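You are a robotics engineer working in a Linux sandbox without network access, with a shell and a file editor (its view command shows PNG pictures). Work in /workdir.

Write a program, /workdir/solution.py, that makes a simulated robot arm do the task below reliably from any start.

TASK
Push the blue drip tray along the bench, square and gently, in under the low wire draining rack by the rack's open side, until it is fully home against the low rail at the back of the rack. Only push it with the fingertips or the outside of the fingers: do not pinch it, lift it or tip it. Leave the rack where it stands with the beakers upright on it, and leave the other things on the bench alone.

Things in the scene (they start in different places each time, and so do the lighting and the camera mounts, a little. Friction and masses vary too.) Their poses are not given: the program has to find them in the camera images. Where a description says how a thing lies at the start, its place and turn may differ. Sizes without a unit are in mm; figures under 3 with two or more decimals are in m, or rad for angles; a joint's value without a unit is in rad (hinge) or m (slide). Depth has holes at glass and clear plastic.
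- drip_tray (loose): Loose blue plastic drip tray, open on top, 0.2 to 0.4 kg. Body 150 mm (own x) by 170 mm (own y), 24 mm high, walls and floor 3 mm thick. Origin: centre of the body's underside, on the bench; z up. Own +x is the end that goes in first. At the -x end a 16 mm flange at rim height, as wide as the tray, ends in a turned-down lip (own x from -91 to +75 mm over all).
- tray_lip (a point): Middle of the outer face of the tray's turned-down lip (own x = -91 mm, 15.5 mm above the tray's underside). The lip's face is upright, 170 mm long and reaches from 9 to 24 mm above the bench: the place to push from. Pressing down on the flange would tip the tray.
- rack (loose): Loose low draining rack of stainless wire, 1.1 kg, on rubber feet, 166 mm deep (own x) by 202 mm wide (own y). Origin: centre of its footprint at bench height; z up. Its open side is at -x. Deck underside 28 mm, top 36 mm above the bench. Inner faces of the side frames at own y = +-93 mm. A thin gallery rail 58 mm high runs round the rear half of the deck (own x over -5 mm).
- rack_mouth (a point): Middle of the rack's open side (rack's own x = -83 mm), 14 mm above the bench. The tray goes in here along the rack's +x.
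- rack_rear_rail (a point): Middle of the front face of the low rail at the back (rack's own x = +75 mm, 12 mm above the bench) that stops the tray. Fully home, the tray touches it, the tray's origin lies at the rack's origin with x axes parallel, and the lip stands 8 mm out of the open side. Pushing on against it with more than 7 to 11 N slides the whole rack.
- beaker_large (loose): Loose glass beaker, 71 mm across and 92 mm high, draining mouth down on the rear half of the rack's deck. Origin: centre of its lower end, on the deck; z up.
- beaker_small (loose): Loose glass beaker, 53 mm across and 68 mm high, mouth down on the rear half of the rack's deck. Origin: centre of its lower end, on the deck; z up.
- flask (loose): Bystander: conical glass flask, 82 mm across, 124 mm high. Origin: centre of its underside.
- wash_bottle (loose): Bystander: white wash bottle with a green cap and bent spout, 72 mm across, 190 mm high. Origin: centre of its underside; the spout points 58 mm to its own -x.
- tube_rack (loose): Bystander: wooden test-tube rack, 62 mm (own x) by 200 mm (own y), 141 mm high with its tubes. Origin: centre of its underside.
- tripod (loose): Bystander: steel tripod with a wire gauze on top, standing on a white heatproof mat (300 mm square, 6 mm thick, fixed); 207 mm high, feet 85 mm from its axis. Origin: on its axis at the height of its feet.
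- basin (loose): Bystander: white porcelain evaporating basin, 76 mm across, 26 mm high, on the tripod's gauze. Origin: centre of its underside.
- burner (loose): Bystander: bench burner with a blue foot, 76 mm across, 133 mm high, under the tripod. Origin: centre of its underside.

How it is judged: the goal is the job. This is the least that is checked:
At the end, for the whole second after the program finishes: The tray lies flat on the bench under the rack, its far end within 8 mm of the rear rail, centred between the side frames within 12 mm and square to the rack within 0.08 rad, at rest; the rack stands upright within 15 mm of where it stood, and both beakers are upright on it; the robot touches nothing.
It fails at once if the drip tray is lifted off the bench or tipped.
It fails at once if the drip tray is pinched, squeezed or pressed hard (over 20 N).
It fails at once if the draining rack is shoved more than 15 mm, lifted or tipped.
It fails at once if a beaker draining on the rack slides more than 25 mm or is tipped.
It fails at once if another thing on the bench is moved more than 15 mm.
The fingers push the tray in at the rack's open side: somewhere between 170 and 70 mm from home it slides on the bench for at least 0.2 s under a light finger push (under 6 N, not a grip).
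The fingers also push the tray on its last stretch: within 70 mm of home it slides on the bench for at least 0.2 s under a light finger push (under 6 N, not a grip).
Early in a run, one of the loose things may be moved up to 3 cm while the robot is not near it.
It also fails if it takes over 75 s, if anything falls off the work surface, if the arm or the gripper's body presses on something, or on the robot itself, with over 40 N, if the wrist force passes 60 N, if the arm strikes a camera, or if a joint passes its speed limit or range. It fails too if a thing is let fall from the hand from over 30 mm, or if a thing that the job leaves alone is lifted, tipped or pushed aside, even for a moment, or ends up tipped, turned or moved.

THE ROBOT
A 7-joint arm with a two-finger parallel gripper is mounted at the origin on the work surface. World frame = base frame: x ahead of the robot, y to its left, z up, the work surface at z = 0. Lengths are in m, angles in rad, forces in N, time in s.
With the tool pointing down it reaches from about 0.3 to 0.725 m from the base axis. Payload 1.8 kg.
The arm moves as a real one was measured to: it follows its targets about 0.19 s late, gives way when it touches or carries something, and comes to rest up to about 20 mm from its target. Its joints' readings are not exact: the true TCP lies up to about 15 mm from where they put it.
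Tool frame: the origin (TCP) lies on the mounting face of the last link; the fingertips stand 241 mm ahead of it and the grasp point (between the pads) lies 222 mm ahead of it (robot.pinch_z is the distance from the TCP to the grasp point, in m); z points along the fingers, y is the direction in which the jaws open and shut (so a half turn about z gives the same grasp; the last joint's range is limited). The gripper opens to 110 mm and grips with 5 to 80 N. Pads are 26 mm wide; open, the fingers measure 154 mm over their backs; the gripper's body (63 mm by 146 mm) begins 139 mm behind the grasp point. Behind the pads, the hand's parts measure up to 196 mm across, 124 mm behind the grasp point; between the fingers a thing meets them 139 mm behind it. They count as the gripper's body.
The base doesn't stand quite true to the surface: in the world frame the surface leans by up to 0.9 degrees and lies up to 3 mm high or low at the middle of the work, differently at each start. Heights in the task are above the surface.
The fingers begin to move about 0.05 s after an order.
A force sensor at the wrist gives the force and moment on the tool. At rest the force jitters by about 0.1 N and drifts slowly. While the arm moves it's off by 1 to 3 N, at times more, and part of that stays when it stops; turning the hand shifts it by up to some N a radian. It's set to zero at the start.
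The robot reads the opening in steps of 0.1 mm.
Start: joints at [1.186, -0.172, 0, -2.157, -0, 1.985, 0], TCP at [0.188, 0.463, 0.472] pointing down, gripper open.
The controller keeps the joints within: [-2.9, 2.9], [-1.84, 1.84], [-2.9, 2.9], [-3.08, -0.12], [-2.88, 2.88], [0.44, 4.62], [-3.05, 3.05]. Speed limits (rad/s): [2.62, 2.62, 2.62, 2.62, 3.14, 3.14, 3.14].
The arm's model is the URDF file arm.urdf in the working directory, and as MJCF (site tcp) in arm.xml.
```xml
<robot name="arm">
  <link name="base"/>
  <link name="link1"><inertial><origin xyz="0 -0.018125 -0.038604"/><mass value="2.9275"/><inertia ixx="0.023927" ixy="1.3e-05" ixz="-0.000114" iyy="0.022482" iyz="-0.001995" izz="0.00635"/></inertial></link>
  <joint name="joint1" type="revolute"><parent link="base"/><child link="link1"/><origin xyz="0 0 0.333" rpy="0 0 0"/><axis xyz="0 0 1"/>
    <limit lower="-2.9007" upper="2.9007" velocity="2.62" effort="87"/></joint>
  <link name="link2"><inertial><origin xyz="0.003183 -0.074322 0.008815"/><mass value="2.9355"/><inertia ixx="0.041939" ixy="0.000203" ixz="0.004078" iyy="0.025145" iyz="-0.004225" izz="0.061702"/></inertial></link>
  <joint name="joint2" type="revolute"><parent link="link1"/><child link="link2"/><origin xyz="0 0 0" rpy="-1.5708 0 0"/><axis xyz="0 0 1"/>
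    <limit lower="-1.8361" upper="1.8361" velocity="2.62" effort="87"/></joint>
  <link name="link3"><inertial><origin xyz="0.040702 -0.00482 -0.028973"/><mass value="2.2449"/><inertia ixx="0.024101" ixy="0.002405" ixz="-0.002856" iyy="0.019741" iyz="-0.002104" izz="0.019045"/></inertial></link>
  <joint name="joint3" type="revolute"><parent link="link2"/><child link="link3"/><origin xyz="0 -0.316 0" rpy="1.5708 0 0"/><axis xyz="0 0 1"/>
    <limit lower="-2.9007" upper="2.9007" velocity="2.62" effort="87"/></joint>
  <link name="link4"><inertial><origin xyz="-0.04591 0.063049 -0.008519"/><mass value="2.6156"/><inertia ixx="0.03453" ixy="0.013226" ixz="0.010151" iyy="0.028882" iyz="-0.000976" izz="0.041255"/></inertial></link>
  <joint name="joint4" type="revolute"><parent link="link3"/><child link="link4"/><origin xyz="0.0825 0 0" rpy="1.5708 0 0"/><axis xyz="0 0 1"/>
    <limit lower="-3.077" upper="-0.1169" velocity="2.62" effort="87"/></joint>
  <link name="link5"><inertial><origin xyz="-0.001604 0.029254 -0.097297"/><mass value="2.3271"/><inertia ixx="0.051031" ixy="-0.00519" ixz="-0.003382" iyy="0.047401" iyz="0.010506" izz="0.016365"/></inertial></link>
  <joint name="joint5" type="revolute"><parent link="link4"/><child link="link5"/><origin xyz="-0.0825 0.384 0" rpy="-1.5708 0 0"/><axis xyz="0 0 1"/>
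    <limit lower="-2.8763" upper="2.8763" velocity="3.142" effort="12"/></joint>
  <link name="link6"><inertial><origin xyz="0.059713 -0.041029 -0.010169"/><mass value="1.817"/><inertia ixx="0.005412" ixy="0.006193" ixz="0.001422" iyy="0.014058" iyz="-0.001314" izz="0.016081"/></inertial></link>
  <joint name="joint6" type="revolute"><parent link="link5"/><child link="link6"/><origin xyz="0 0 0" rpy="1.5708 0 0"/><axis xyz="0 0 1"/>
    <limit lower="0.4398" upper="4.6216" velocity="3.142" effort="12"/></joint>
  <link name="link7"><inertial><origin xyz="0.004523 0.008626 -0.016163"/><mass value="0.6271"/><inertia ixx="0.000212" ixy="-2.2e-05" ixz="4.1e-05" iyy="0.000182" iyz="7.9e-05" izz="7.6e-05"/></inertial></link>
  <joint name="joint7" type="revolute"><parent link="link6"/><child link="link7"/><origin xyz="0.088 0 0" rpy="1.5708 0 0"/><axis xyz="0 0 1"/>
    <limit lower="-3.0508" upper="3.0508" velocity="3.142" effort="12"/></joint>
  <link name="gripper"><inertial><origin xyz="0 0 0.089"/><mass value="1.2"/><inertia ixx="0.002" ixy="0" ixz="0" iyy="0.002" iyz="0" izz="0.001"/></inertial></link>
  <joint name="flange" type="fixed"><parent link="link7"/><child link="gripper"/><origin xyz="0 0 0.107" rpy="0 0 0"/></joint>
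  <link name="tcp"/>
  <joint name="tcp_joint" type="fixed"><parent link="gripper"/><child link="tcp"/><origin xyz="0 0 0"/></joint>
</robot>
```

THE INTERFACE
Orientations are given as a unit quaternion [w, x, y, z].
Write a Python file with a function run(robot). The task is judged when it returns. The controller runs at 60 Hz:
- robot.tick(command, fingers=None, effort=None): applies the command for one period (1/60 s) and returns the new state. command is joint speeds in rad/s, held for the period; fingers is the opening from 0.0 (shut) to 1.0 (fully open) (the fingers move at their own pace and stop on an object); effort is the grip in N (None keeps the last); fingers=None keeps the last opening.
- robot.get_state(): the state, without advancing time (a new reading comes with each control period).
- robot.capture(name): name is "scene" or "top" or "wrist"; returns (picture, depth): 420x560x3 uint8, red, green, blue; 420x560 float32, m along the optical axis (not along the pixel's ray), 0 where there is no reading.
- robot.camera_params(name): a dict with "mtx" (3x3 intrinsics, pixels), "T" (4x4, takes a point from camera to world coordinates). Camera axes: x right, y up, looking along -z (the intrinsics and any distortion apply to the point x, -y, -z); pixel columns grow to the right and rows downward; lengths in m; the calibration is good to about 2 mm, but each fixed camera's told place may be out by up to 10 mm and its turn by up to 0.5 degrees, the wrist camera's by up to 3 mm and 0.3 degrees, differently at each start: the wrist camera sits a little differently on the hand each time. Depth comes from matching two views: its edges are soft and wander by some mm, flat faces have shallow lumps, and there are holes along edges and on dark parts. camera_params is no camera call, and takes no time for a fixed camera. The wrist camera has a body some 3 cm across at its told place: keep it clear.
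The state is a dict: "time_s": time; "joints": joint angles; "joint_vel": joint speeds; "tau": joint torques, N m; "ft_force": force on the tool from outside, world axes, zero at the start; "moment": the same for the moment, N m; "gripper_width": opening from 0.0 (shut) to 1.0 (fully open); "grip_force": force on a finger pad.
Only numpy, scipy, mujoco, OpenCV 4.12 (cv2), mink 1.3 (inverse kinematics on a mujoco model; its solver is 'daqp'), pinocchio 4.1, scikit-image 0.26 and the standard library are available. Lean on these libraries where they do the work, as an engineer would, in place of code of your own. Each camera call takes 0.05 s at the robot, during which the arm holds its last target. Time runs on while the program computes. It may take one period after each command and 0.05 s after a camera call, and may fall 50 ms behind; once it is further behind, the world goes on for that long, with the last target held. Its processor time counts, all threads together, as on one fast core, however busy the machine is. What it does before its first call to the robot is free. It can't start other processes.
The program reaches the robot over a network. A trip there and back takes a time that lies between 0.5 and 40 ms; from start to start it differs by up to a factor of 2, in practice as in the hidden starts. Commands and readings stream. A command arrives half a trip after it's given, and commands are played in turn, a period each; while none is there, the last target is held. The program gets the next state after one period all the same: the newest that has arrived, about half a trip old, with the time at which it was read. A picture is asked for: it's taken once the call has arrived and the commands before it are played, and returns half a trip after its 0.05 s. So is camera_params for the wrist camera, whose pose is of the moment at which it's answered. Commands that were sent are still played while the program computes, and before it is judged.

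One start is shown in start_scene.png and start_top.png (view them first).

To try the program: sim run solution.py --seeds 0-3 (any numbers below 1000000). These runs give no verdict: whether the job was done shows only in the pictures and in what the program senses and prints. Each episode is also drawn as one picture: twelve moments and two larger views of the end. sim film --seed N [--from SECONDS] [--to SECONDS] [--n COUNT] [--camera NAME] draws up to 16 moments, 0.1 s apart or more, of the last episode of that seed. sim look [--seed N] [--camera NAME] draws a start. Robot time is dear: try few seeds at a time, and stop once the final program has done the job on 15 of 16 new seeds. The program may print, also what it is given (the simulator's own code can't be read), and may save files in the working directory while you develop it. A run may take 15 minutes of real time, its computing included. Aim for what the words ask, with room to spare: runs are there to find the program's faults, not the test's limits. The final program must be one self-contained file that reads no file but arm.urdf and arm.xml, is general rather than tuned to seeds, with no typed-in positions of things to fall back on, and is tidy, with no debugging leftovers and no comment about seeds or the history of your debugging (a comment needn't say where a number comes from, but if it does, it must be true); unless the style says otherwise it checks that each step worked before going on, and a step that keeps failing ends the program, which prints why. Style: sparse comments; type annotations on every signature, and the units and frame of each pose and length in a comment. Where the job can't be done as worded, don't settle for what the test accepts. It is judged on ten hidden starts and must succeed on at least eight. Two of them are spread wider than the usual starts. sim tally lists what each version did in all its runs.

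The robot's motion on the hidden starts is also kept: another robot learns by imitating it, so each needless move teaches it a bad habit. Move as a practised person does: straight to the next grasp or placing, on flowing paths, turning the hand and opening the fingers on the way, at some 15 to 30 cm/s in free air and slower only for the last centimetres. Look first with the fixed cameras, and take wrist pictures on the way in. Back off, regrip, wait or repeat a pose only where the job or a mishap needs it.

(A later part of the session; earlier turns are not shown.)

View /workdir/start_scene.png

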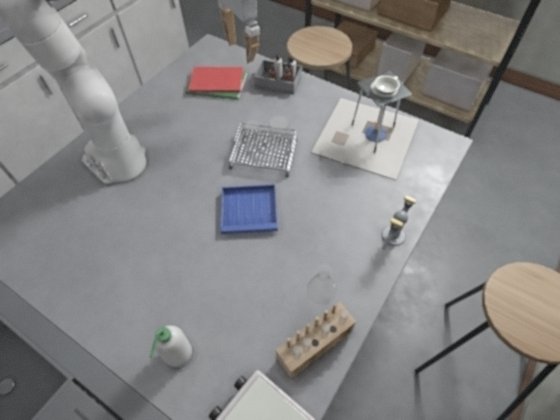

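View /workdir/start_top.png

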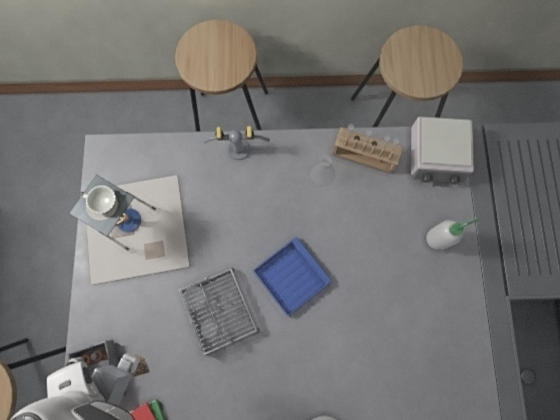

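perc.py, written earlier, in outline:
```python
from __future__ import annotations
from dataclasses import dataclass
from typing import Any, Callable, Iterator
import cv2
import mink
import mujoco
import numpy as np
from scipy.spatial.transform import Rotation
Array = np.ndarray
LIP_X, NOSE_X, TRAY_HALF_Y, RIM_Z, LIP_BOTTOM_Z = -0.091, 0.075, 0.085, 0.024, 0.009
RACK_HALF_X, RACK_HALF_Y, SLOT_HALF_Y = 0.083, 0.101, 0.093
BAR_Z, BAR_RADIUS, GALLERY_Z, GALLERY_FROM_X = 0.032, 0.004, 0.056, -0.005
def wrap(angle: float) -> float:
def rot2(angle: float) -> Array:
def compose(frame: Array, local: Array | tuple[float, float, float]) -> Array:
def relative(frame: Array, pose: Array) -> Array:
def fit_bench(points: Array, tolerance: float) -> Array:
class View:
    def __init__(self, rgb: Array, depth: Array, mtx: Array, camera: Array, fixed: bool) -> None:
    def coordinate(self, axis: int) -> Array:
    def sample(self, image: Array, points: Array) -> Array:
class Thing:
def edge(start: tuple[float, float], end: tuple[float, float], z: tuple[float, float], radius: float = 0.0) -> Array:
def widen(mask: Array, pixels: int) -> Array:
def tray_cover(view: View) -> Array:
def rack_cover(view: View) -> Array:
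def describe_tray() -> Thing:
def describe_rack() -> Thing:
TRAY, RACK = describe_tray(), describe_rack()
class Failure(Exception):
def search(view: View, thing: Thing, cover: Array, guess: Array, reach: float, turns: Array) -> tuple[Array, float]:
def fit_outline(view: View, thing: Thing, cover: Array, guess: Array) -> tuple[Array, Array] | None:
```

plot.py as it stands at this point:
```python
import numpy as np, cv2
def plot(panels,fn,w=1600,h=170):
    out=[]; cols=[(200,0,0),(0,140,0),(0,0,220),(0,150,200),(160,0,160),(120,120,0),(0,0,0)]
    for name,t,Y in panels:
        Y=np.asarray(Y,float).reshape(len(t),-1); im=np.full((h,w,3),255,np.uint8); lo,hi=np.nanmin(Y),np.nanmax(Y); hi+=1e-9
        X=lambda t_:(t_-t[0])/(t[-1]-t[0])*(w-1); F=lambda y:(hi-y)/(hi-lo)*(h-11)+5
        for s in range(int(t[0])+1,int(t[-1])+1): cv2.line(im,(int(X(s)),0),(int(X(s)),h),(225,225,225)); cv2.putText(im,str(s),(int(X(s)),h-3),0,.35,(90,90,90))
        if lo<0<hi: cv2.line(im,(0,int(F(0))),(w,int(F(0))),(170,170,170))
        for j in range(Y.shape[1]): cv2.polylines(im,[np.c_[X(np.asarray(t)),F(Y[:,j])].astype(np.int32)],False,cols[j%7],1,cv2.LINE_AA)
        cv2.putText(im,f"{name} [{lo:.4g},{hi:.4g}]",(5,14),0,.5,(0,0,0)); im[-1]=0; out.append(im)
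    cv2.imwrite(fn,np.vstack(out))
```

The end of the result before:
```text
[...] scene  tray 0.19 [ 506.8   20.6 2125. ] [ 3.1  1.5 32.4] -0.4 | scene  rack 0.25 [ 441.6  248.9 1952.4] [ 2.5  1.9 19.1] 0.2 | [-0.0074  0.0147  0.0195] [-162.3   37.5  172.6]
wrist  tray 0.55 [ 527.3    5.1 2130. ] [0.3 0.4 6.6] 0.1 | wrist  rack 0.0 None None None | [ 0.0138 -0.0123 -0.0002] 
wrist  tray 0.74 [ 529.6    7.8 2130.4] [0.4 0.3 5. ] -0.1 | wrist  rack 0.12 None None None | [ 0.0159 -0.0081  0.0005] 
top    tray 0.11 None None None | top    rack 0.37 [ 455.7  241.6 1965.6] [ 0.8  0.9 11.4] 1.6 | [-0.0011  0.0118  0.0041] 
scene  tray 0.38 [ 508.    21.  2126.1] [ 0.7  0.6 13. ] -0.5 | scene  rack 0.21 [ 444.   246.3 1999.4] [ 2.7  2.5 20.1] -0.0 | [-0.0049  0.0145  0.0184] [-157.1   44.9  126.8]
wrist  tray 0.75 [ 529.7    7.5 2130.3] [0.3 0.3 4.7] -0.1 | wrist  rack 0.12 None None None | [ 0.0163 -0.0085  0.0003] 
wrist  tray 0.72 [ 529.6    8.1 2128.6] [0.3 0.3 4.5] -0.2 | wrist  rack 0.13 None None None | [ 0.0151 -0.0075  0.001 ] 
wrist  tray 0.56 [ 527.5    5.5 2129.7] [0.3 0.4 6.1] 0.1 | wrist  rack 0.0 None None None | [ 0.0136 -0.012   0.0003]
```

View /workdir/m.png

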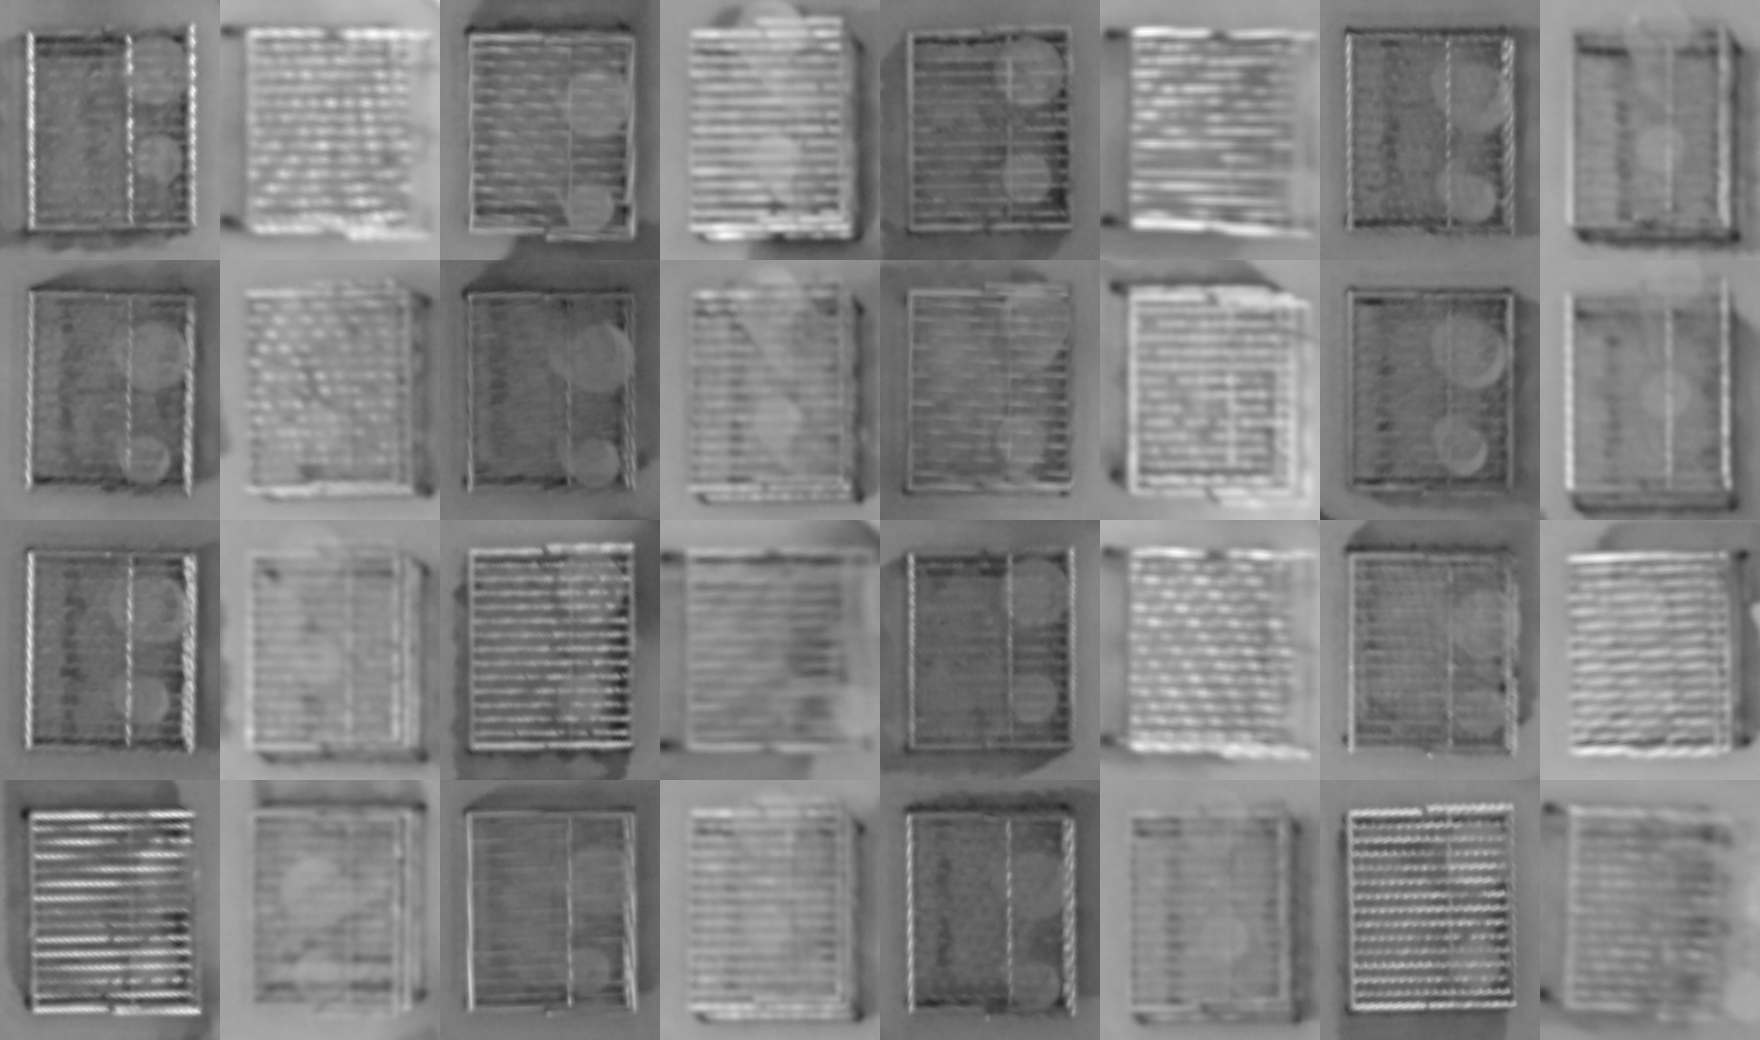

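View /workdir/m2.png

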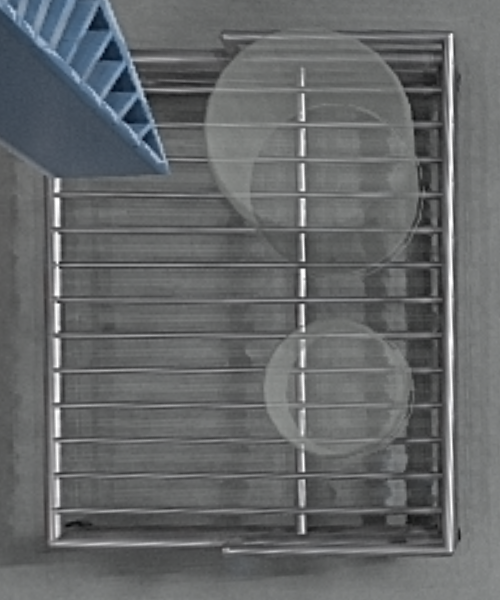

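```bash
cd /workdir; cat > arm.py <<'E'
# ---------------------------------------------------------------- moving

DT = 1 / 60  # s
TIP_Z = 0.241  # m from the TCP to the fingertips
CAPTURE_TIME = 0.06  # s for which a picture holds the arm's target

# The arm's impedance (joint and Cartesian, at the TCP), friction and delay, fitted to a recorded motion.
JOINT_STIFFNESS, TCP_STIFFNESS = np.diag([40.0, 30, 50, 25, 35, 25, 10]), np.repeat([400.0, 15], 3)
JOINT_DAMPING, TCP_DAMPING = np.diag([4.0, 6, 5, 5, 3, 2, 1]), np.repeat([37.0, 2], 3)
FRICTION = np.array([0.55, 1.1, 0.25, 0.9, 0.4, 0.6, 0.4])  # N m
DELAY = 0.07  # s
SPEED_LIMIT = 0.8 * np.array([2.62, 2.62, 2.62, 2.62, 3.14, 3.14, 3.14])  # rad/s
G = dict(kp=0.6, ki=3.0, lam=3.0, eps=0.012, tip=300.0, lp=0.3, ff=0.9, acc=1.0)


class Arm:
    """Makes the fingertips, pointing down, follow a reference given one period at a time."""

    def __init__(self, robot: Any) -> None:
        self.robot = robot
        self.model = mujoco.MjModel.from_xml_path("arm.xml")
        self.state = robot.get_state()
        joints = np.array(self.state["joints"])
        self.reference = mink.Configuration(self.model, joints)
        self.measured = mink.Configuration(self.model, joints)
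        self.task = mink.FrameTask("tcp", "site", position_cost=1.0, orientation_cost=0.5)
        self.posture = mink.PostureTask(self.model, cost=[0, 0, 0.05, 0, 0, 0, 0])
        self.posture.set_target(joints)
        self.target = joints.copy()
        self.speed, self.acceleration, self.drive, self.integral = np.zeros((4, 7))
        self.clock = self.state["time_s"]
        self.history = [(self.clock, joints)]
        self.goal = self.tips()

    def tcp(self, joints: Array) -> Array:
        """The TCP's 4x4 pose, m, by the joint readings."""
        self.measured.update(joints)
        return self.measured.get_transform_frame_to_world("tcp", "site").as_matrix()

    def tips(self, joints: Array | None = None) -> Array:
        """(x m, y m, heading rad, z m) of the point between the fingertips, by the joint readings."""
        joints = self.state["joints"] if joints is None else joints
        tcp = self.tcp(joints)
        x, y, z = tcp[:3, 3] + TIP_Z * tcp[:3, 2]
        rough = joints[0] + joints[2] - joints[6]
        return np.array([x, y, rough + wrap(np.arctan2(tcp[1, 0], tcp[0, 0]) - rough), z])

    def period(self, lead: float = 0.0) -> float:
        """The time, s, that the next step covers: the reference makes up smoothly for time spent on pictures."""
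        return float(np.clip(self.state["time_s"] + DT + lead - self.clock, 0.5 * DT, 1.7 * DT))

    def step(self, goal: Array, period: float) -> None:
        """One control period towards `goal`, given as by tips()."""
        c, s = np.cos(goal[2]), np.sin(goal[2])
        self.task.set_target(mink.SE3.from_matrix(np.array(
            [[c, s, 0, goal[0]], [s, -c, 0, goal[1]], [0, 0, -1, goal[3] + TIP_Z], [0, 0, 0, 1]])))
        speed = mink.solve_ik(self.reference, [self.task, self.posture], period, "daqp", damping=1e-5)
        speed = np.clip(speed, -SPEED_LIMIT, SPEED_LIMIT)
        self.reference.integrate_inplace(speed, period)
        self.acceleration += 0.2 * ((speed - self.speed) / period - self.acceleration)
        self.goal, self.speed, self.clock = goal.copy(), speed, self.clock + period
        self.history = self.history[-30:] + [(self.clock, self.reference.q)]

        times, past = zip(*self.history)
        due = self.state["time_s"] - DELAY
        error = np.array([np.interp(due, times, joint) for joint in np.transpose(past)]) - self.state["joints"]
        jacobian = self.reference.get_frame_jacobian("tcp", "site")
        at_tips = jacobian[:3] + np.cross(jacobian[3:].T, (0, 0, TIP_Z)).T
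        stiffness = JOINT_STIFFNESS + jacobian.T @ (TCP_STIFFNESS[:, None] * jacobian)
        damping = JOINT_DAMPING + jacobian.T @ (TCP_DAMPING[:, None] * jacobian)
        restoring = (stiffness + G["tip"] * at_tips.T @ at_tips) @ error
        self.integral = np.clip(self.integral + G["ki"] * period * restoring, -2.5 * FRICTION - 0.3, 2.5 * FRICTION + 0.3)
        inertia = np.zeros(7)
        mujoco.mj_makeM(self.model, self.reference.data)
        mujoco.mj_mulM(self.model, self.reference.data, inertia, self.acceleration)
        friction = G["ff"] * FRICTION * np.tanh((speed + G["lam"] * error) / G["eps"])
        self.drive += G["lp"] * (friction + G["acc"] * inertia + G["kp"] * restoring - self.drive)
        wanted = self.reference.q + np.linalg.solve(stiffness, damping @ speed + self.drive + self.integral)
        wanted = np.clip(wanted, *(self.model.jnt_range + (0.02, -0.02)).T)
        command = np.clip((wanted - self.target) / DT, -SPEED_LIMIT, SPEED_LIMIT)
        self.target += command * DT
        self.state = self.robot.tick(command)
E
cat > armsim.py <<'E'
from perc import *
exec(open("arm.py").read())
import itertools,sys
class Fake:
    def __init__(s,q,delay=5,fs=1.):
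        s.m=mujoco.MjModel.from_xml_path("arm.xml"); s.m.opt.gravity[:]=0; s.m.opt.timestep=1/480; s.m.dof_frictionloss[:]=np.array([.6,1.1,.26,.93,.5,.62,.4])*fs
        s.m.dof_solimp[:,:2]=.9999; s.m.dof_solref[:,0]=.005
        s.d=mujoco.MjData(s.m); s.d.qpos[:]=q; s.t=np.array(q,float); s.buf=[s.t.copy()]*(delay*8-4); s.bias=np.array([-.3,-1.25,.05,.32,0,0,0]); s.log=[]
    def get_state(s): return dict(time_s=s.d.time,joints=s.d.qpos.copy())
    def tick(s,c):
        s.t=s.t+c/60; J=np.zeros((6,7))
        for i in range(8):
            s.buf.append(s.t); t=s.buf.pop(0); mujoco.mj_step1(s.m,s.d); mujoco.mj_jacSite(s.m,s.d,J[:3],J[3:],0)
            s.d.qfrc_applied[:]=(JOINT_STIFFNESS+J.T@(TCP_STIFFNESS[:,None]*J))@(t-s.d.qpos)-(JOINT_DAMPING+J.T@(TCP_DAMPING[:,None]*J))@s.d.qvel-s.bias+s.d.qfrc_bias
            mujoco.mj_step2(s.m,s.d)
        s.log.append(c)
        return s.get_state()
def trial(lip,h,delay=5,fs=1.,curv=.3):
    r=Fake([1.186,-.172,0,-2.157,0,1.985,0],delay,fs); a=Arm(r); p0=a.goal.copy(); p1=np.array([*lip,h,.012]); L=[]; sm=lambda u:np.clip(u,0,1)**3*(10-15*np.clip(u,0,1)+6*np.clip(u,0,1)**2)
    t=0; g=p0.copy(); k=0; extra=np.zeros(4)
    while t<9:
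        k+=1; dt=a.period(.03 if k%20>=17 else 0); t+=dt
        g=p0+(p1-p0)*np.array([sm(t/3.2)]*3+[sm((t-1.8)/2)])
        if t>3.5:
            hh=h+curv*sm((t-4)/1.5); v=.055*sm((t-3.5)/.5); w=hh+.4*np.sin(2.5*t)*(t<6); extra[:2]+=v*dt*np.array([np.cos(w),np.sin(w)]); extra[2]=hh-h
        a.step(g+extra,dt); L.append(np.r_[a.clock,a.goal,a.state["time_s"],a.tips()])
        if k%20==19:
            for i in range(4): a.state=r.tick(np.zeros(7))
    L=np.array(L); E=np.array([np.interp(L[:,5]-DELAY,L[:,0],L[:,1+j])-L[:,6+j] for j in range(4)]).T
    E[:,:2]=np.c_[E[:,0]*np.cos(L[:,3])+E[:,1]*np.sin(L[:,3]),-E[:,0]*np.sin(L[:,3])+E[:,1]*np.cos(L[:,3])]
    return L[:,5],E*1e3,np.array(r.log)
cases=[((.58,-.09),2.1,5,1,-.2),((.42,.40),-1.45,5,1.2,.2),((.66,.28),-1.6,6,.8,-.1),((.5,.27),-1.85,4,1,.3)]
def ev():
    R=[trial(*c) for c in cases]
    E=np.vstack([e[t>3.6] for t,e,_ in R]); A=np.vstack([e[t<3.6] for t,e,_ in R])
    return R,f"rms {E.std(0).round(1)} max {abs(E).max(0).round(1)} appr {abs(A).max(0).round(1)}"
if __name__=="__main__":
    base=dict(G); R,s=ev(); print("base",s)
    from plot import plot
    plot([("e",t,e[:,[0,1,3]]) for t,e,_ in R]+[("cmd",np.arange(len(R[0][2]))/60,R[0][2])],"m.png",h=220)
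    for k,vs in dict(kp=[0,.3,1],ki=[1,2,4.5],lam=[0,1,8],eps=[.005,.03],tip=[0,700],lp=[.15,.6],ff=[.6,1.1],acc=[0]).items():
        for v in vs: G.update(base); G[k]=v; print(k,v,ev()[1])
E
OMP_NUM_THREADS=1 python armsim.py
```

View /workdir/m.png

```text
base rms [13.8  7.4  9.5  8.6] max [47.9 29.1 32.  28.9] appr [12.  18.  23.4 24.4]
kp 0 rms [1.3 1.  2.3 0.7] max [ 4.2  3.9 10.6  2.1] appr [ 3.9  4.2 24.1  3.8]
kp 0.3 rms [3.  1.1 2.5 1. ] max [ 7.9  3.4 10.3  3.8] appr [ 3.8  3.  23.3  4.5]
kp 1 rms [ 95.3  61.1 116.2  66.2] max [306.4 310.  381.3 424.8] appr [69.7 52.2 52.6 61.5]
ki 1 rms [2.1 1.  2.4 0.9] max [8.8 3.5 9.9 3.5] appr [ 3.8  3.3 29.5  5.1]
ki 2 rms [4.9 2.8 3.3 2.3] max [18.6  8.7 12.   9.5] appr [ 4.2  4.5 25.6 10.6]
ki 4.5 rms [17.8 13.  13.4 10.4] max [43.  33.1 35.5 34.9] appr [27.9 29.3 21.4 26.9]
lam 0 rms [13.1  8.   9.3  5.2] max [45.8 33.4 27.9 20.5] appr [11.9 15.5 23.4 23.2]
lam 1 rms [11.9  7.5  9.4  6.2] max [39.3 31.8 28.1 21.3] appr [12.1 15.5 23.4 23.8]
lam 8 rms [15.9  7.5  8.   9.4] max [52.7 30.5 19.5 31. ] appr [12.4 14.6 23.3 24.3]
eps 0.005 rms [13.6  7.4  9.5  8.5] max [47.9 29.4 33.1 28.3] appr [11.2 15.2 23.3 23.8]
eps 0.03 rms [14.6  6.6  9.7  8.3] max [47.9 27.1 30.8 29.1] appr [15.4 11.1 23.4 15.7]
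tip 0 rms [1.3 0.6 1.7 0.9] max [3.8 2.5 7.6 3.1] appr [ 3.7  3.3 23.3  4. ]
tip 700 rms [245.1 152.2 183.1 125.7] max [628.9 473.8 690.9 440.9] appr [126.2  83.4  40.   56.4]
lp 0.15 rms [11.8 12.8  6.9 10.9] max [34.2 30.1 19.5 31. ] appr [14.9 16.3 22.4 16.8]
lp 0.6 rms [4.2 2.2 2.7 2.2] max [12.1  9.8 12.6 10.1] appr [ 9.6  5.9 23.1  9.9]
ff 0.6 rms [13.9  5.5  9.7  5.9] max [44.1 19.7 31.  19.2] appr [13.7  9.3 22.8 12.6]
ff 1.1 rms [13.4  8.5  8.6  9.5] max [47.2 30.3 31.  32.2] appr [11.4 19.8 23.7 27.3]
acc 0 rms [13.4  7.6  9.3  8.4] max [48.8 30.6 32.  27.5] appr [12.  18.5 23.1 23.7]
```

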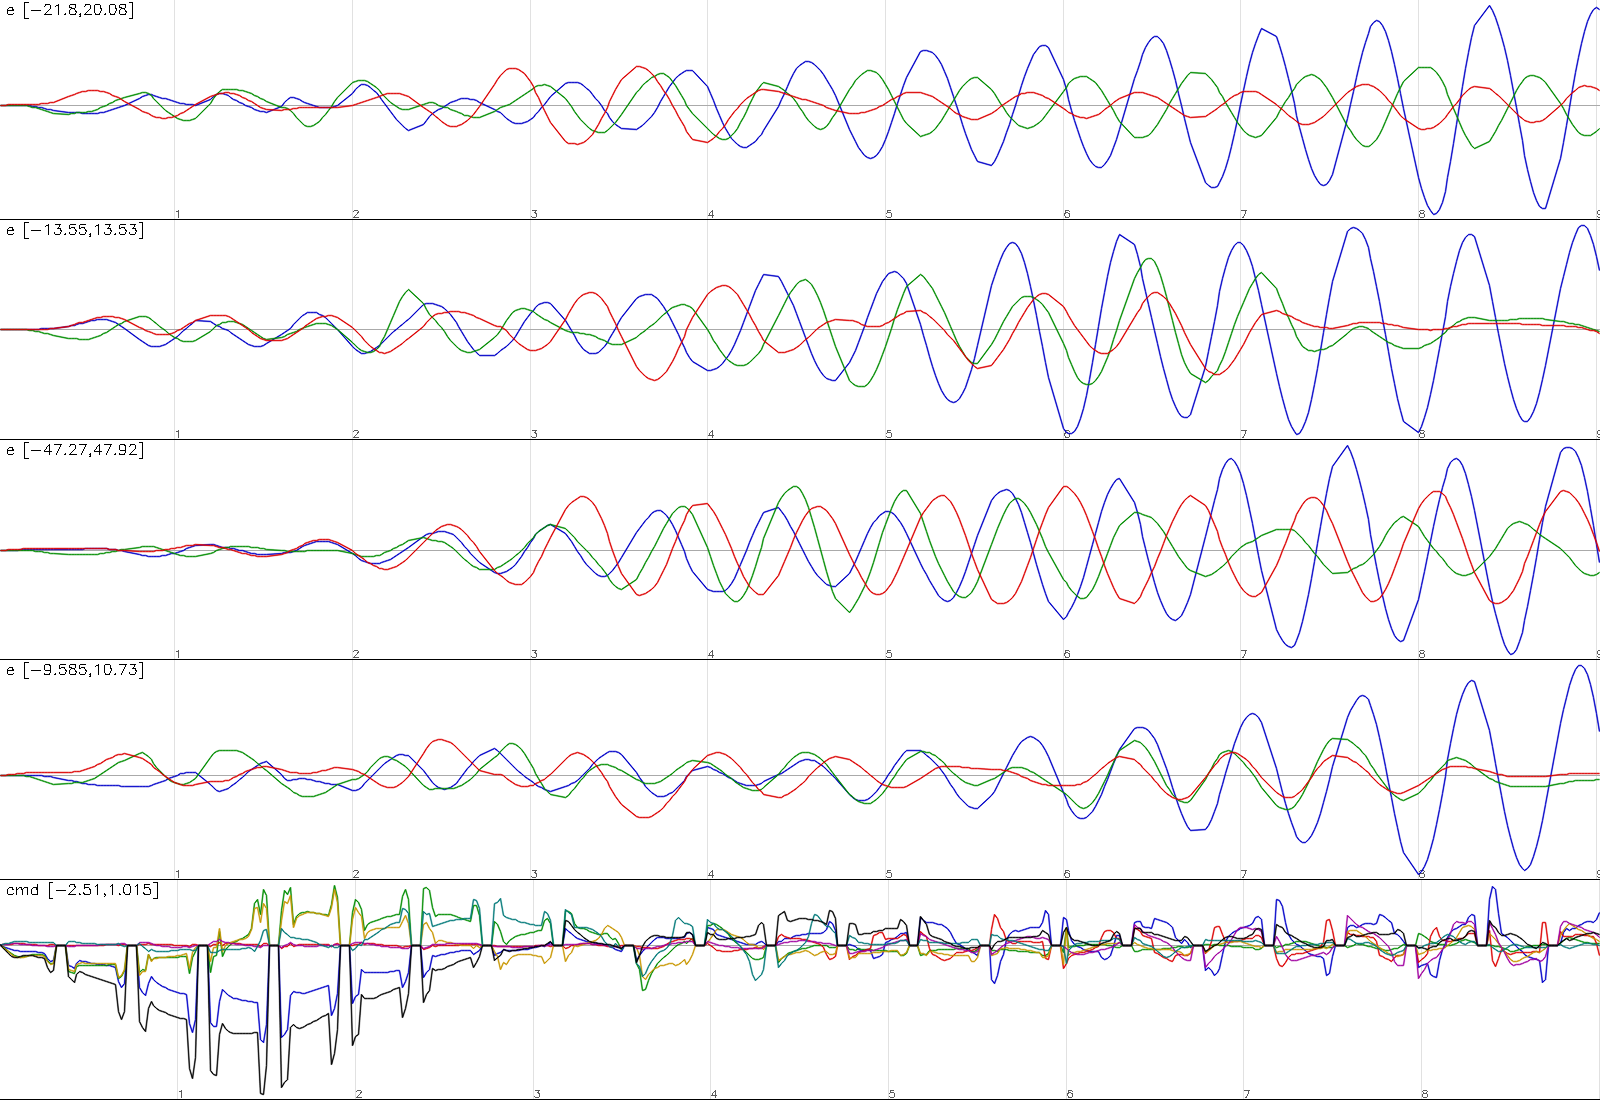

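```bash
cd /workdir; sed -i 's/^G = dict.*/G = dict(kp=0.2, ki=2.0, lam=2.0, eps=0.012, tip=0.0, lp=0.4, ff=0.9, acc=1.0)/' arm.py; sed -i 's/dict(kp=\[0,.3,1\].*acc=\[0\])/dict(kp=[0,.4],ki=[1,3],lam=[0,5],eps=[.005,.03],tip=[100],lp=[.2,.7],ff=[.7,1.1],acc=[0])/' armsim.py; OMP_NUM_THREADS=1 python armsim.py
```

View /workdir/m.png

```text
base rms [0.6 0.5 1.9 0.5] max [2.9 2.1 9.4 3.2] appr [ 4.3  2.8 27.5  3.9]
kp 0 rms [0.6 0.5 2.2 0.6] max [ 2.7  2.2 10.6  3.8] appr [ 4.4  3.1 28.9  4.2]
kp 0.4 rms [0.7 0.5 1.7 0.5] max [3.2 2.1 8.5 2.8] appr [ 4.1  2.6 26.4  3.5]
ki 1 rms [0.6 0.5 2.4 0.5] max [ 2.6  2.  11.2  2.6] appr [ 4.5  3.  32.5  4.8]
ki 3 rms [0.7 0.6 2.  0.5] max [ 3.1  2.1 10.7  2.8] appr [ 3.9  2.7 24.1  3.3]
lam 0 rms [0.6 0.6 2.3 0.6] max [ 3.   2.3 11.5  3.2] appr [ 4.3  2.8 27.5  3.8]
lam 5 rms [0.6 0.5 1.7 0.5] max [2.9 2.  8.6 3.1] appr [ 4.3  2.8 27.5  3.9]
eps 0.005 rms [0.6 0.4 1.7 0.5] max [2.7 1.8 8.5 3.1] appr [ 4.4  2.8 27.4  3.8]
eps 0.03 rms [0.7 0.6 2.2 0.6] max [ 3.1  2.4 10.4  3.3] appr [ 4.1  2.8 27.6  3.9]
tip 100 rms [0.7 0.5 1.9 0.5] max [3.2 2.  9.5 3. ] appr [ 4.2  2.7 27.3  3.6]
lp 0.2 rms [0.7 0.6 2.1 0.6] max [ 3.4  2.1 10.1  3.3] appr [ 5.1  3.9 27.8  4.7]
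lp 0.7 rms [0.5 0.5 1.8 0.5] max [2.5 2.1 9.2 3. ] appr [ 3.9  2.7 27.4  3.5]
ff 0.7 rms [0.6 0.5 2.6 0.6] max [ 2.8  2.3 14.   3.2] appr [ 4.5  3.1 27.   3.4]
ff 1.1 rms [0.7 0.5 2.  0.7] max [3.4 1.7 8.4 3.2] appr [ 4.2  4.1 27.9  4.3]
acc 0 rms [0.8 0.6 1.9 0.9] max [4.  2.4 8.1 3.8] appr [ 6.8  4.5 27.   4.5]
```

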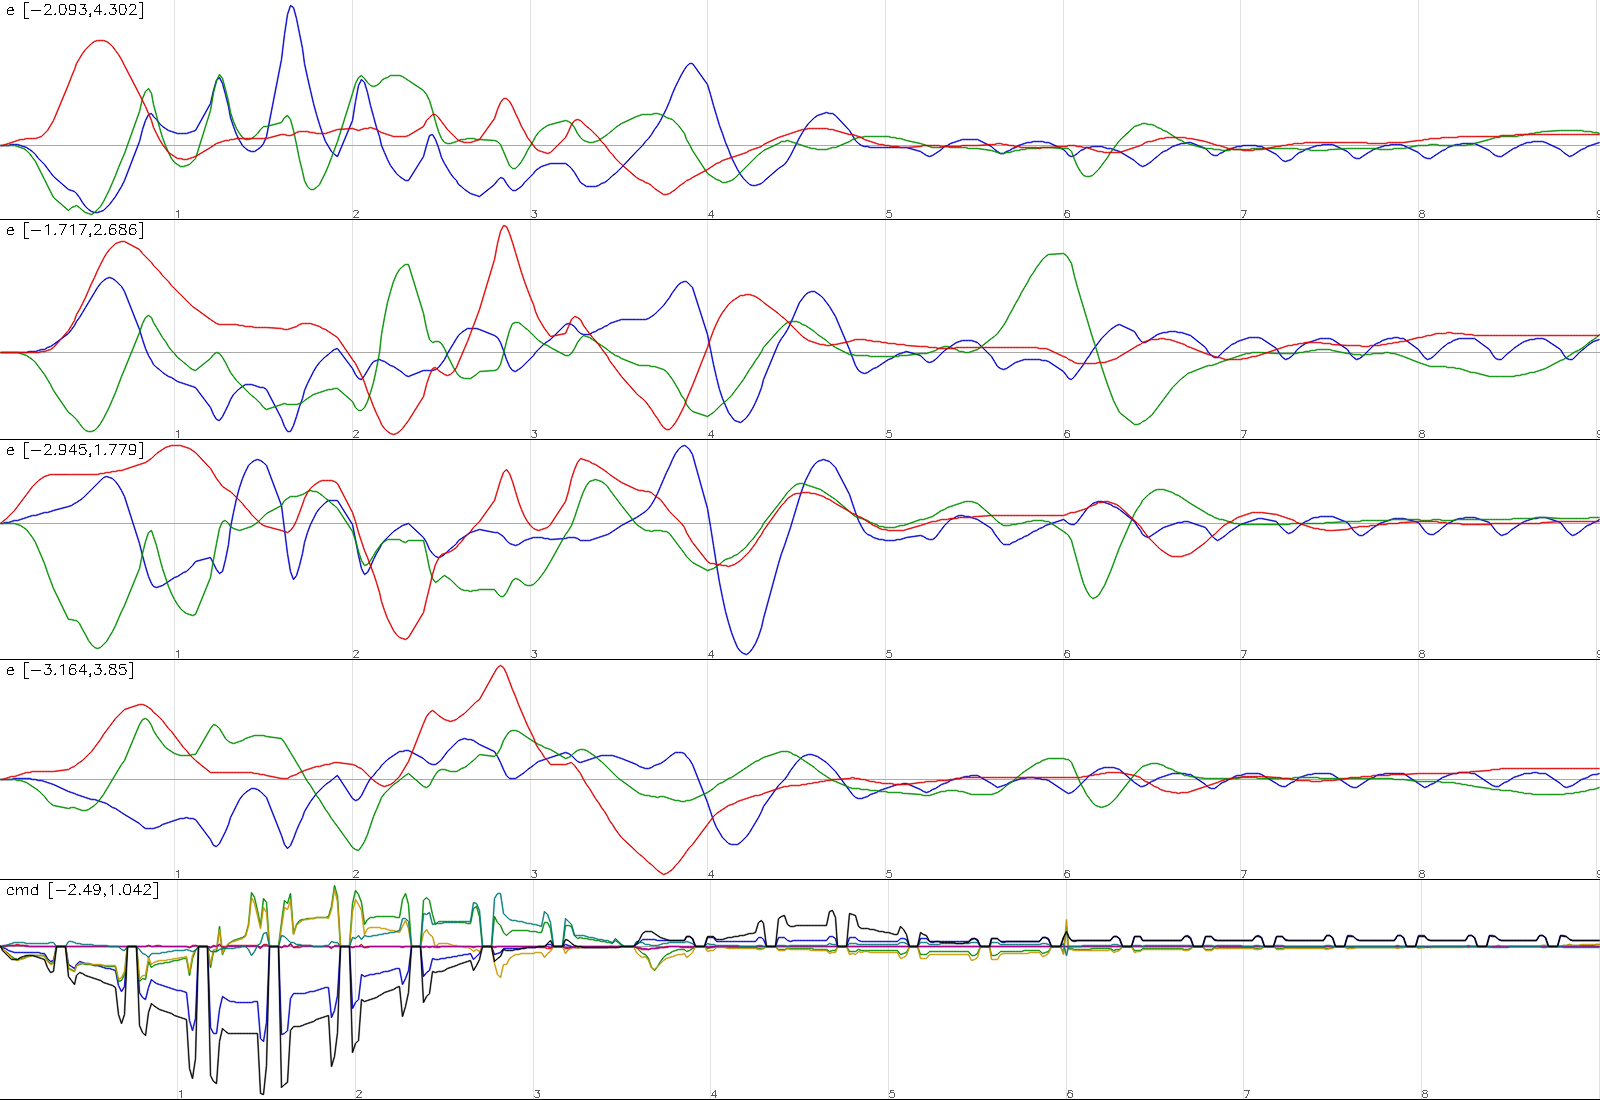

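```bash
cd /workdir; cat > steer.py <<'E'
S = dict(nose=0.65, mu=0.45, look=0.5, minl=0.018, g=0.4, L=0.025, kmax=7.0, shift=0.012)
def steer(tray: Array) -> Array:
    """For the tray's pose in the rack's frame: its twist per metre of push (sideways m at the lip, turn rad)."""
    nose = compose(tray, (NOSE_X, 0, 0))
    room = -RACK_HALF_X - nose[0] - 0.015
    course = -np.arctan(nose[1] / max(S["look"] * room, S["minl"]))
    nose_slip = np.clip(course - tray[2], -S["nose"], S["nose"])
    turn = np.clip((S["g"] * course * np.clip(room / 0.04, 0, 1) - tray[2]) / S["L"], -S["kmax"], S["kmax"])
    length = NOSE_X - LIP_X
    lip_slip = np.arctan(np.tan(nose_slip) - turn * length)
    lip_slip = np.clip(lip_slip, -2 * S["mu"] - nose_slip, 2 * S["mu"] - nose_slip).clip(-0.7, 0.7)
    return np.array([1.0, np.tan(lip_slip), (np.tan(nose_slip) - np.tan(lip_slip)) / length])
E
cat > pushsim.py <<'E'
from perc import *
exec(open("steer.py").read())
def mk(mu,mub):
    return mujoco.MjModel.from_xml_string(f"""<mujoco><option timestep=".002" cone="elliptic" impratio="10"/><worldbody><geom type="plane" size="1 1 1" friction="{mub}"/>
<body><freejoint/><geom type="box" size=".075 .085 .012" pos="0 0 .012" mass=".28" friction=".01"/><geom type="box" size=".008 .085 .0075" pos="-.083 0 .0165" mass=".02" friction=".01"/></body>
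<body><joint type="slide" axis="1 0 0" damping="200"/><joint type="slide" axis="0 1 0" damping="200"/><joint axis="0 0 1" damping="2"/>
<geom type="sphere" size=".003" pos="-.003 .057 .02" friction="{mu}" mass=".5"/><geom type="sphere" size=".003" pos="-.003 -.057 .02" friction="{mu}" mass=".5"/></body></worldbody>
<actuator></actuator></mujoco>""")
def sim(m,p):
    d=mujoco.MjData(m); d.qpos[:2]=p[:2]; d.qpos[3:7]=[np.cos(p[2]/2),0,0,np.sin(p[2]/2)]
    s0=steer(p); sh=-S["shift"]*np.clip((s0[1]+s0[2]*.166)/.6,-1,1)
    hand=compose(p,(LIP_X-.0002,sh,0)); d.qpos[7:]=hand; worst=1; k=0; v=.05; tw=s0
    while k<900:
        tray=np.r_[d.qpos[:2],2*np.arctan2(d.qpos[6],d.qpos[3])]
        if k%20==0: grip=relative(d.qpos[7:],tray)
        k+=1; est=compose(hand,grip); tw=tw+.15*(steer(est)-tw); ds=v/60/np.hypot(1,.7*tw[1])
        lip=compose(est,(LIP_X,0,0)); lip2=compose(lip,tw*ds); hand=compose(lip2,relative(lip,hand)); hand[2]+=grip[2]*ds/.04
        for i in range(8): d.qfrc_applied[6:]=(hand-d.qpos[7:])*[10000,10000,100]; mujoco.mj_step(m,d)
        for sg in (1,-1):
            c=compose(tray,(.075,sg*.085,0))
            if c[0]>-.083:
                ym=c[1]-np.tan(tray[2])*(c[0]+.079); worst=min(worst,.093-sg*c[1],.093-sg*ym)
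        if tray[0]>-.06: break
    return worst*1e3
def table(x,mu,ths=(0,.15,.3,.45),ys=(-.055,-.04,-.025,0,.025,.04,.055)):
    m=mk(mu,.35); return np.array([[sim(m,np.array([x,y,th])) for y in ys] for th in ths])
if __name__=="__main__":
    np.set_printoptions(precision=1,suppress=True)
    for mu in (.4,1.): print(table(-.23,mu))
    base=dict(S)
    def sc(): return [round(np.clip(table(-.23,mu),-5,7).mean(),2) for mu in (.4,1.)]
    print(sc())
    for k,vs in dict(nose=[.55,.8,.95],mu=[.3,.6],look=[.3,.7],g=[.1,.7,1],L=[.015,.04],kmax=[4,10],shift=[0,.018]).items():
        for v in vs: S.update(base); S[k]=v; print(k,v,sc())
E
OMP_NUM_THREADS=1 python pushsim.py
```

```text
[[ -4.3  -0.9   2.5   8.    2.5  -0.9  -4.3]
 [ -2.   -0.1   3.    7.8   0.7  -4.5 -18.2]
 [ -1.1   0.3   2.9   7.6  -4.6 -19.6 -33.9]
 [ -6.6 -12.4   2.8   3.1 -19.3 -33.8 -49.2]]
[[ -0.7   2.2   5.    8.    5.    2.2  -0.7]
 [  1.5   3.5   4.9   7.7   4.3   0.2 -12.3]
 [  0.9   2.7   4.9   7.3   0.3 -13.1 -28. ]
 [  1.5   1.9   3.3   6.7 -13.9 -28.7 -43.7]]
[np.float64(-0.86), np.float64(1.45)]
nose 0.55 [np.float64(-1.06), np.float64(0.73)]
nose 0.8 [np.float64(-0.4), np.float64(1.75)]
nose 0.95 [np.float64(-0.16), np.float64(1.85)]
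mu 0.3 [np.float64(0.35), np.float64(1.71)]
mu 0.6 [np.float64(-1.09), np.float64(1.39)]
look 0.3 [np.float64(-0.74), np.float64(1.39)]
look 0.7 [np.float64(-0.98), np.float64(1.28)]
g 0.1 [np.float64(-1.08), np.float64(1.08)]
g 0.7 [np.float64(-0.49), np.float64(1.26)]
g 1 [np.float64(-0.45), np.float64(1.17)]
L 0.015 [np.float64(-0.91), np.float64(1.03)]
L 0.04 [np.float64(-0.27), np.float64(1.84)]
kmax 4 [np.float64(-1.0), np.float64(0.74)]
kmax 10 [np.float64(-0.66), np.float64(1.56)]
shift 0 [np.float64(-1.37), np.float64(1.31)]
shift 0.018 [np.float64(-1.16), np.float64(1.04)]
```

```bash
cd /workdir; sed -i 's/        if tray\[0\]>-.06: break/        if V and k%12==0: print((tray*1e3).round(0),(compose(tray,(.075,0,0))*1e3).round(1)[:2],tw.round(2),(relative(tray,hand)*1e3).round(0),round(worst*1e3,1))\n        if tray[0]>-.06: break/; s/^def sim(m,p)/def sim(m,p,V=0)/' pushsim.py; python -c "
from pushsim import *
np.set_printoptions(suppress=True)
sim(mk(1,.35),np.array([-.23,.025,0]),1); print()
sim(mk(1,.35),np.array([-.23,.025,.3]),1)"
```

```text
[-222.   23.  -56.] [-147.    18.6] [ 1.    0.44 -7.  ] [-90.  13. -11.] 1000.0
[-213.   20. -119.] [-138.4   11.2] [ 1.    0.3  -4.87] [-89.  13.  -8.] 1000.0
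[-203.   17. -149.] [-129.1    5.9] [ 1.   -0.27  0.04] [-89.  12.  -0.] 1000.0
[-194.   14. -135.] [-119.7    3.8] [ 1.   -0.61  3.15] [-90.  11.   4.] 1000.0
[-185.   11. -103.] [-110.8    3.1] [ 1.   -0.62  3.73] [-90.   9.   6.] 1000.0
[-176.    9.  -72.] [-101.5    3.4] [ 1.   -0.54  2.98] [-90.   8.   4.] 1000.0
[-167.    7.  -46.] [-92.    3.5] [ 1.   -0.45  2.2 ] [-90.   7.   3.] 1000.0
[-158.    5.  -28.] [-82.6   2.9] [ 1.   -0.33  1.41] [-89.   7.   2.] 5.0
[-148.    4.  -16.] [-72.6   2.5] [ 1.   -0.25  0.83] [-89.   6.   1.] 5.0
[-138.    3.  -10.] [-62.8   2. ] [ 1.   -0.15  0.48] [-89.   6.   1.] 5.0
[-128.    2.   -5.] [-52.9   1.6] [ 1.   -0.12  0.29] [-89.   5.   0.] 5.0
[-118.    1.   -3.] [-42.9   1.1] [ 1.   -0.08  0.18] [-89.   5.   0.] 5.0
[-108.    1.   -2.] [-32.9   0.9] [ 1.   -0.05  0.11] [-89.   5.   0.] 5.0
[-98.   1.  -2.] [-22.9   0.7] [ 1.   -0.05  0.06] [-89.   5.   1.] 5.0
[-88.   1.  -0.] [-12.8   0.5] [ 1.   -0.03  0.03] [-89.   5.  -0.] 5.0
[-78.   0.  -1.] [-2.9  0.3] [ 1.   -0.02  0.03] [-89.   5.   0.] 5.0
[-68.   0.  -0.] [7.2 0.3] [ 1.   -0.01  0.02] [-90.   5.   0.] 5.0

[-222.   25.  244.] [-149.    43.4] [ 1.   0.4 -7. ] [-89.  13. -12.] 1000.0
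[-212.   25.  177.] [-137.9   38.2] [ 1.   0.4 -7. ] [-90.  13. -12.] 1000.0
[-202.   24.  113.] [-127.3   32.9] [ 1.   0.4 -7. ] [-90.  13. -14.] 1000.0
[-192.   23.   47.] [-117.1   26.6] [ 1.   0.4 -7. ] [-90.  13. -15.] 1000.0
[-183.   20.  -21.] [-107.6   18.7] [ 1.    0.01 -4.64] [-89.  12.  -6.] 1000.0
[-173.   17.  -56.] [-98.1  12.5] [ 1.   -0.3  -2.15] [-89.  11.  -4.] 1000.0
[-163.   13.  -63.] [-88.5   8. ] [ 1.   -0.57  0.97] [-90.   9.   1.] 1000.0
[-154.    9.  -49.] [-79.5   5.8] [ 1.   -0.56  1.93] [-90.   8.   2.] 0.3
[-145.    7.  -32.] [-70.2   4.6] [ 1.   -0.44  1.49] [-89.   6.   2.] 0.3
[-136.    5.  -19.] [-60.5   3.9] [ 1.   -0.28  0.96] [-89.   6.   1.] 0.3
[-126.    4.  -11.] [-50.8   3.1] [ 1.   -0.23  0.59] [-89.   5.   0.] 0.3
[-116.    3.   -7.] [-40.9   2.3] [ 1.   -0.17  0.35] [-89.   5.   0.] 0.3
[-106.    2.   -4.] [-31.    1.7] [ 1.   -0.11  0.21] [-89.   4.   1.] 0.3
[-96.   1.  -2.] [-20.9   1.3] [ 1.   -0.08  0.12] [-89.   4.   0.] 0.3
[-86.   1.  -1.] [-11.    0.9] [ 1.   -0.05  0.06] [-89.   4.   0.] 0.3
[-76.   1.  -1.] [-0.8  0.5] [ 1.   -0.04  0.03] [-90.   4.   1.] 0.3
[-66.   0.  -0.] [9.  0.4] [ 1.   -0.03  0.03] [-89.   4.  -0.] 0.3
```

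```bash
cd /workdir; sed -i 's/.clip(-0.7, 0.7)/.clip(-S["lip"], S["lip"])/; s/shift=0.012)/shift=0.012, lip=0.5)/' steer.py; cat > opt.py <<'E'
from pushsim import *
from multiprocessing import Pool
R=dict(nose=(.6,1.0),mu=(.25,.5),look=(.2,.7),minl=(.01,.02),g=(0,.8),L=(.02,.06),kmax=(6,10),shift=(0,.014),lip=(.3,.7))
def f(p):
    S.update(p); return np.mean([np.clip(table(-.235,mu,(0,.17,.33),(-.04,-.025,0,.025,.04)),-5,7).mean() for mu in (.45,1.)])
if __name__=="__main__":
    rng=np.random.default_rng(0); lo,hi=np.array(list(R.values())).T; mean=(lo+hi)/2; sd=(hi-lo)/2.5
    with Pool(4) as P:
        for it in range(5):
            X=np.clip(mean+sd*rng.normal(size=(32,len(lo))),lo,hi); y=np.array(P.map(f,[dict(zip(R,x)) for x in X])); b=np.argsort(-y)[:8]
            mean=X[b].mean(0); sd=.5*sd+.5*X[b].std(0); print(y[b[0]].round(2),dict(zip(R,mean.round(3).tolist())))
    S.update(dict(zip(R,mean))); np.set_printoptions(precision=1,suppress=True)
    for mu in (.45,1.): print(table(-.235,mu))
E
OMP_NUM_THREADS=1 python opt.py
```

```text
4.69 {'nose': 0.874, 'mu': 0.359, 'look': 0.532, 'minl': 0.013, 'g': 0.276, 'L': 0.045, 'kmax': 7.884, 'shift': 0.012, 'lip': 0.505}
4.86 {'nose': 0.887, 'mu': 0.388, 'look': 0.395, 'minl': 0.011, 'g': 0.243, 'L': 0.054, 'kmax': 7.342, 'shift': 0.012, 'lip': 0.469}
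5.1 {'nose': 0.925, 'mu': 0.448, 'look': 0.376, 'minl': 0.011, 'g': 0.177, 'L': 0.052, 'kmax': 6.803, 'shift': 0.013, 'lip': 0.588}
5.13 {'nose': 0.88, 'mu': 0.462, 'look': 0.393, 'minl': 0.01, 'g': 0.214, 'L': 0.049, 'kmax': 6.495, 'shift': 0.012, 'lip': 0.618}
5.12 {'nose': 0.893, 'mu': 0.475, 'look': 0.386, 'minl': 0.011, 'g': 0.154, 'L': 0.049, 'kmax': 6.68, 'shift': 0.013, 'lip': 0.633}
[[  2.1   4.4   5.9   8.    5.9   4.4   2.1]
 [  2.7   4.7   5.9   7.4   5.9   3.5  -9.1]
 [  2.8   4.5   5.9   7.    2.6 -11.8 -26.8]
 [  2.9   4.7   5.4   6.7 -14.4 -29.4 -44.4]]
[[  4.1   6.    7.    8.    7.    6.    4.1]
 [  4.4   5.6   6.7   7.4   6.9   5.1  -2.7]
 [  4.5   5.9   6.4   6.9   5.9  -5.4 -20.4]
 [  4.5   5.3   5.2   4.3  -8.  -23.  -38. ]]
```

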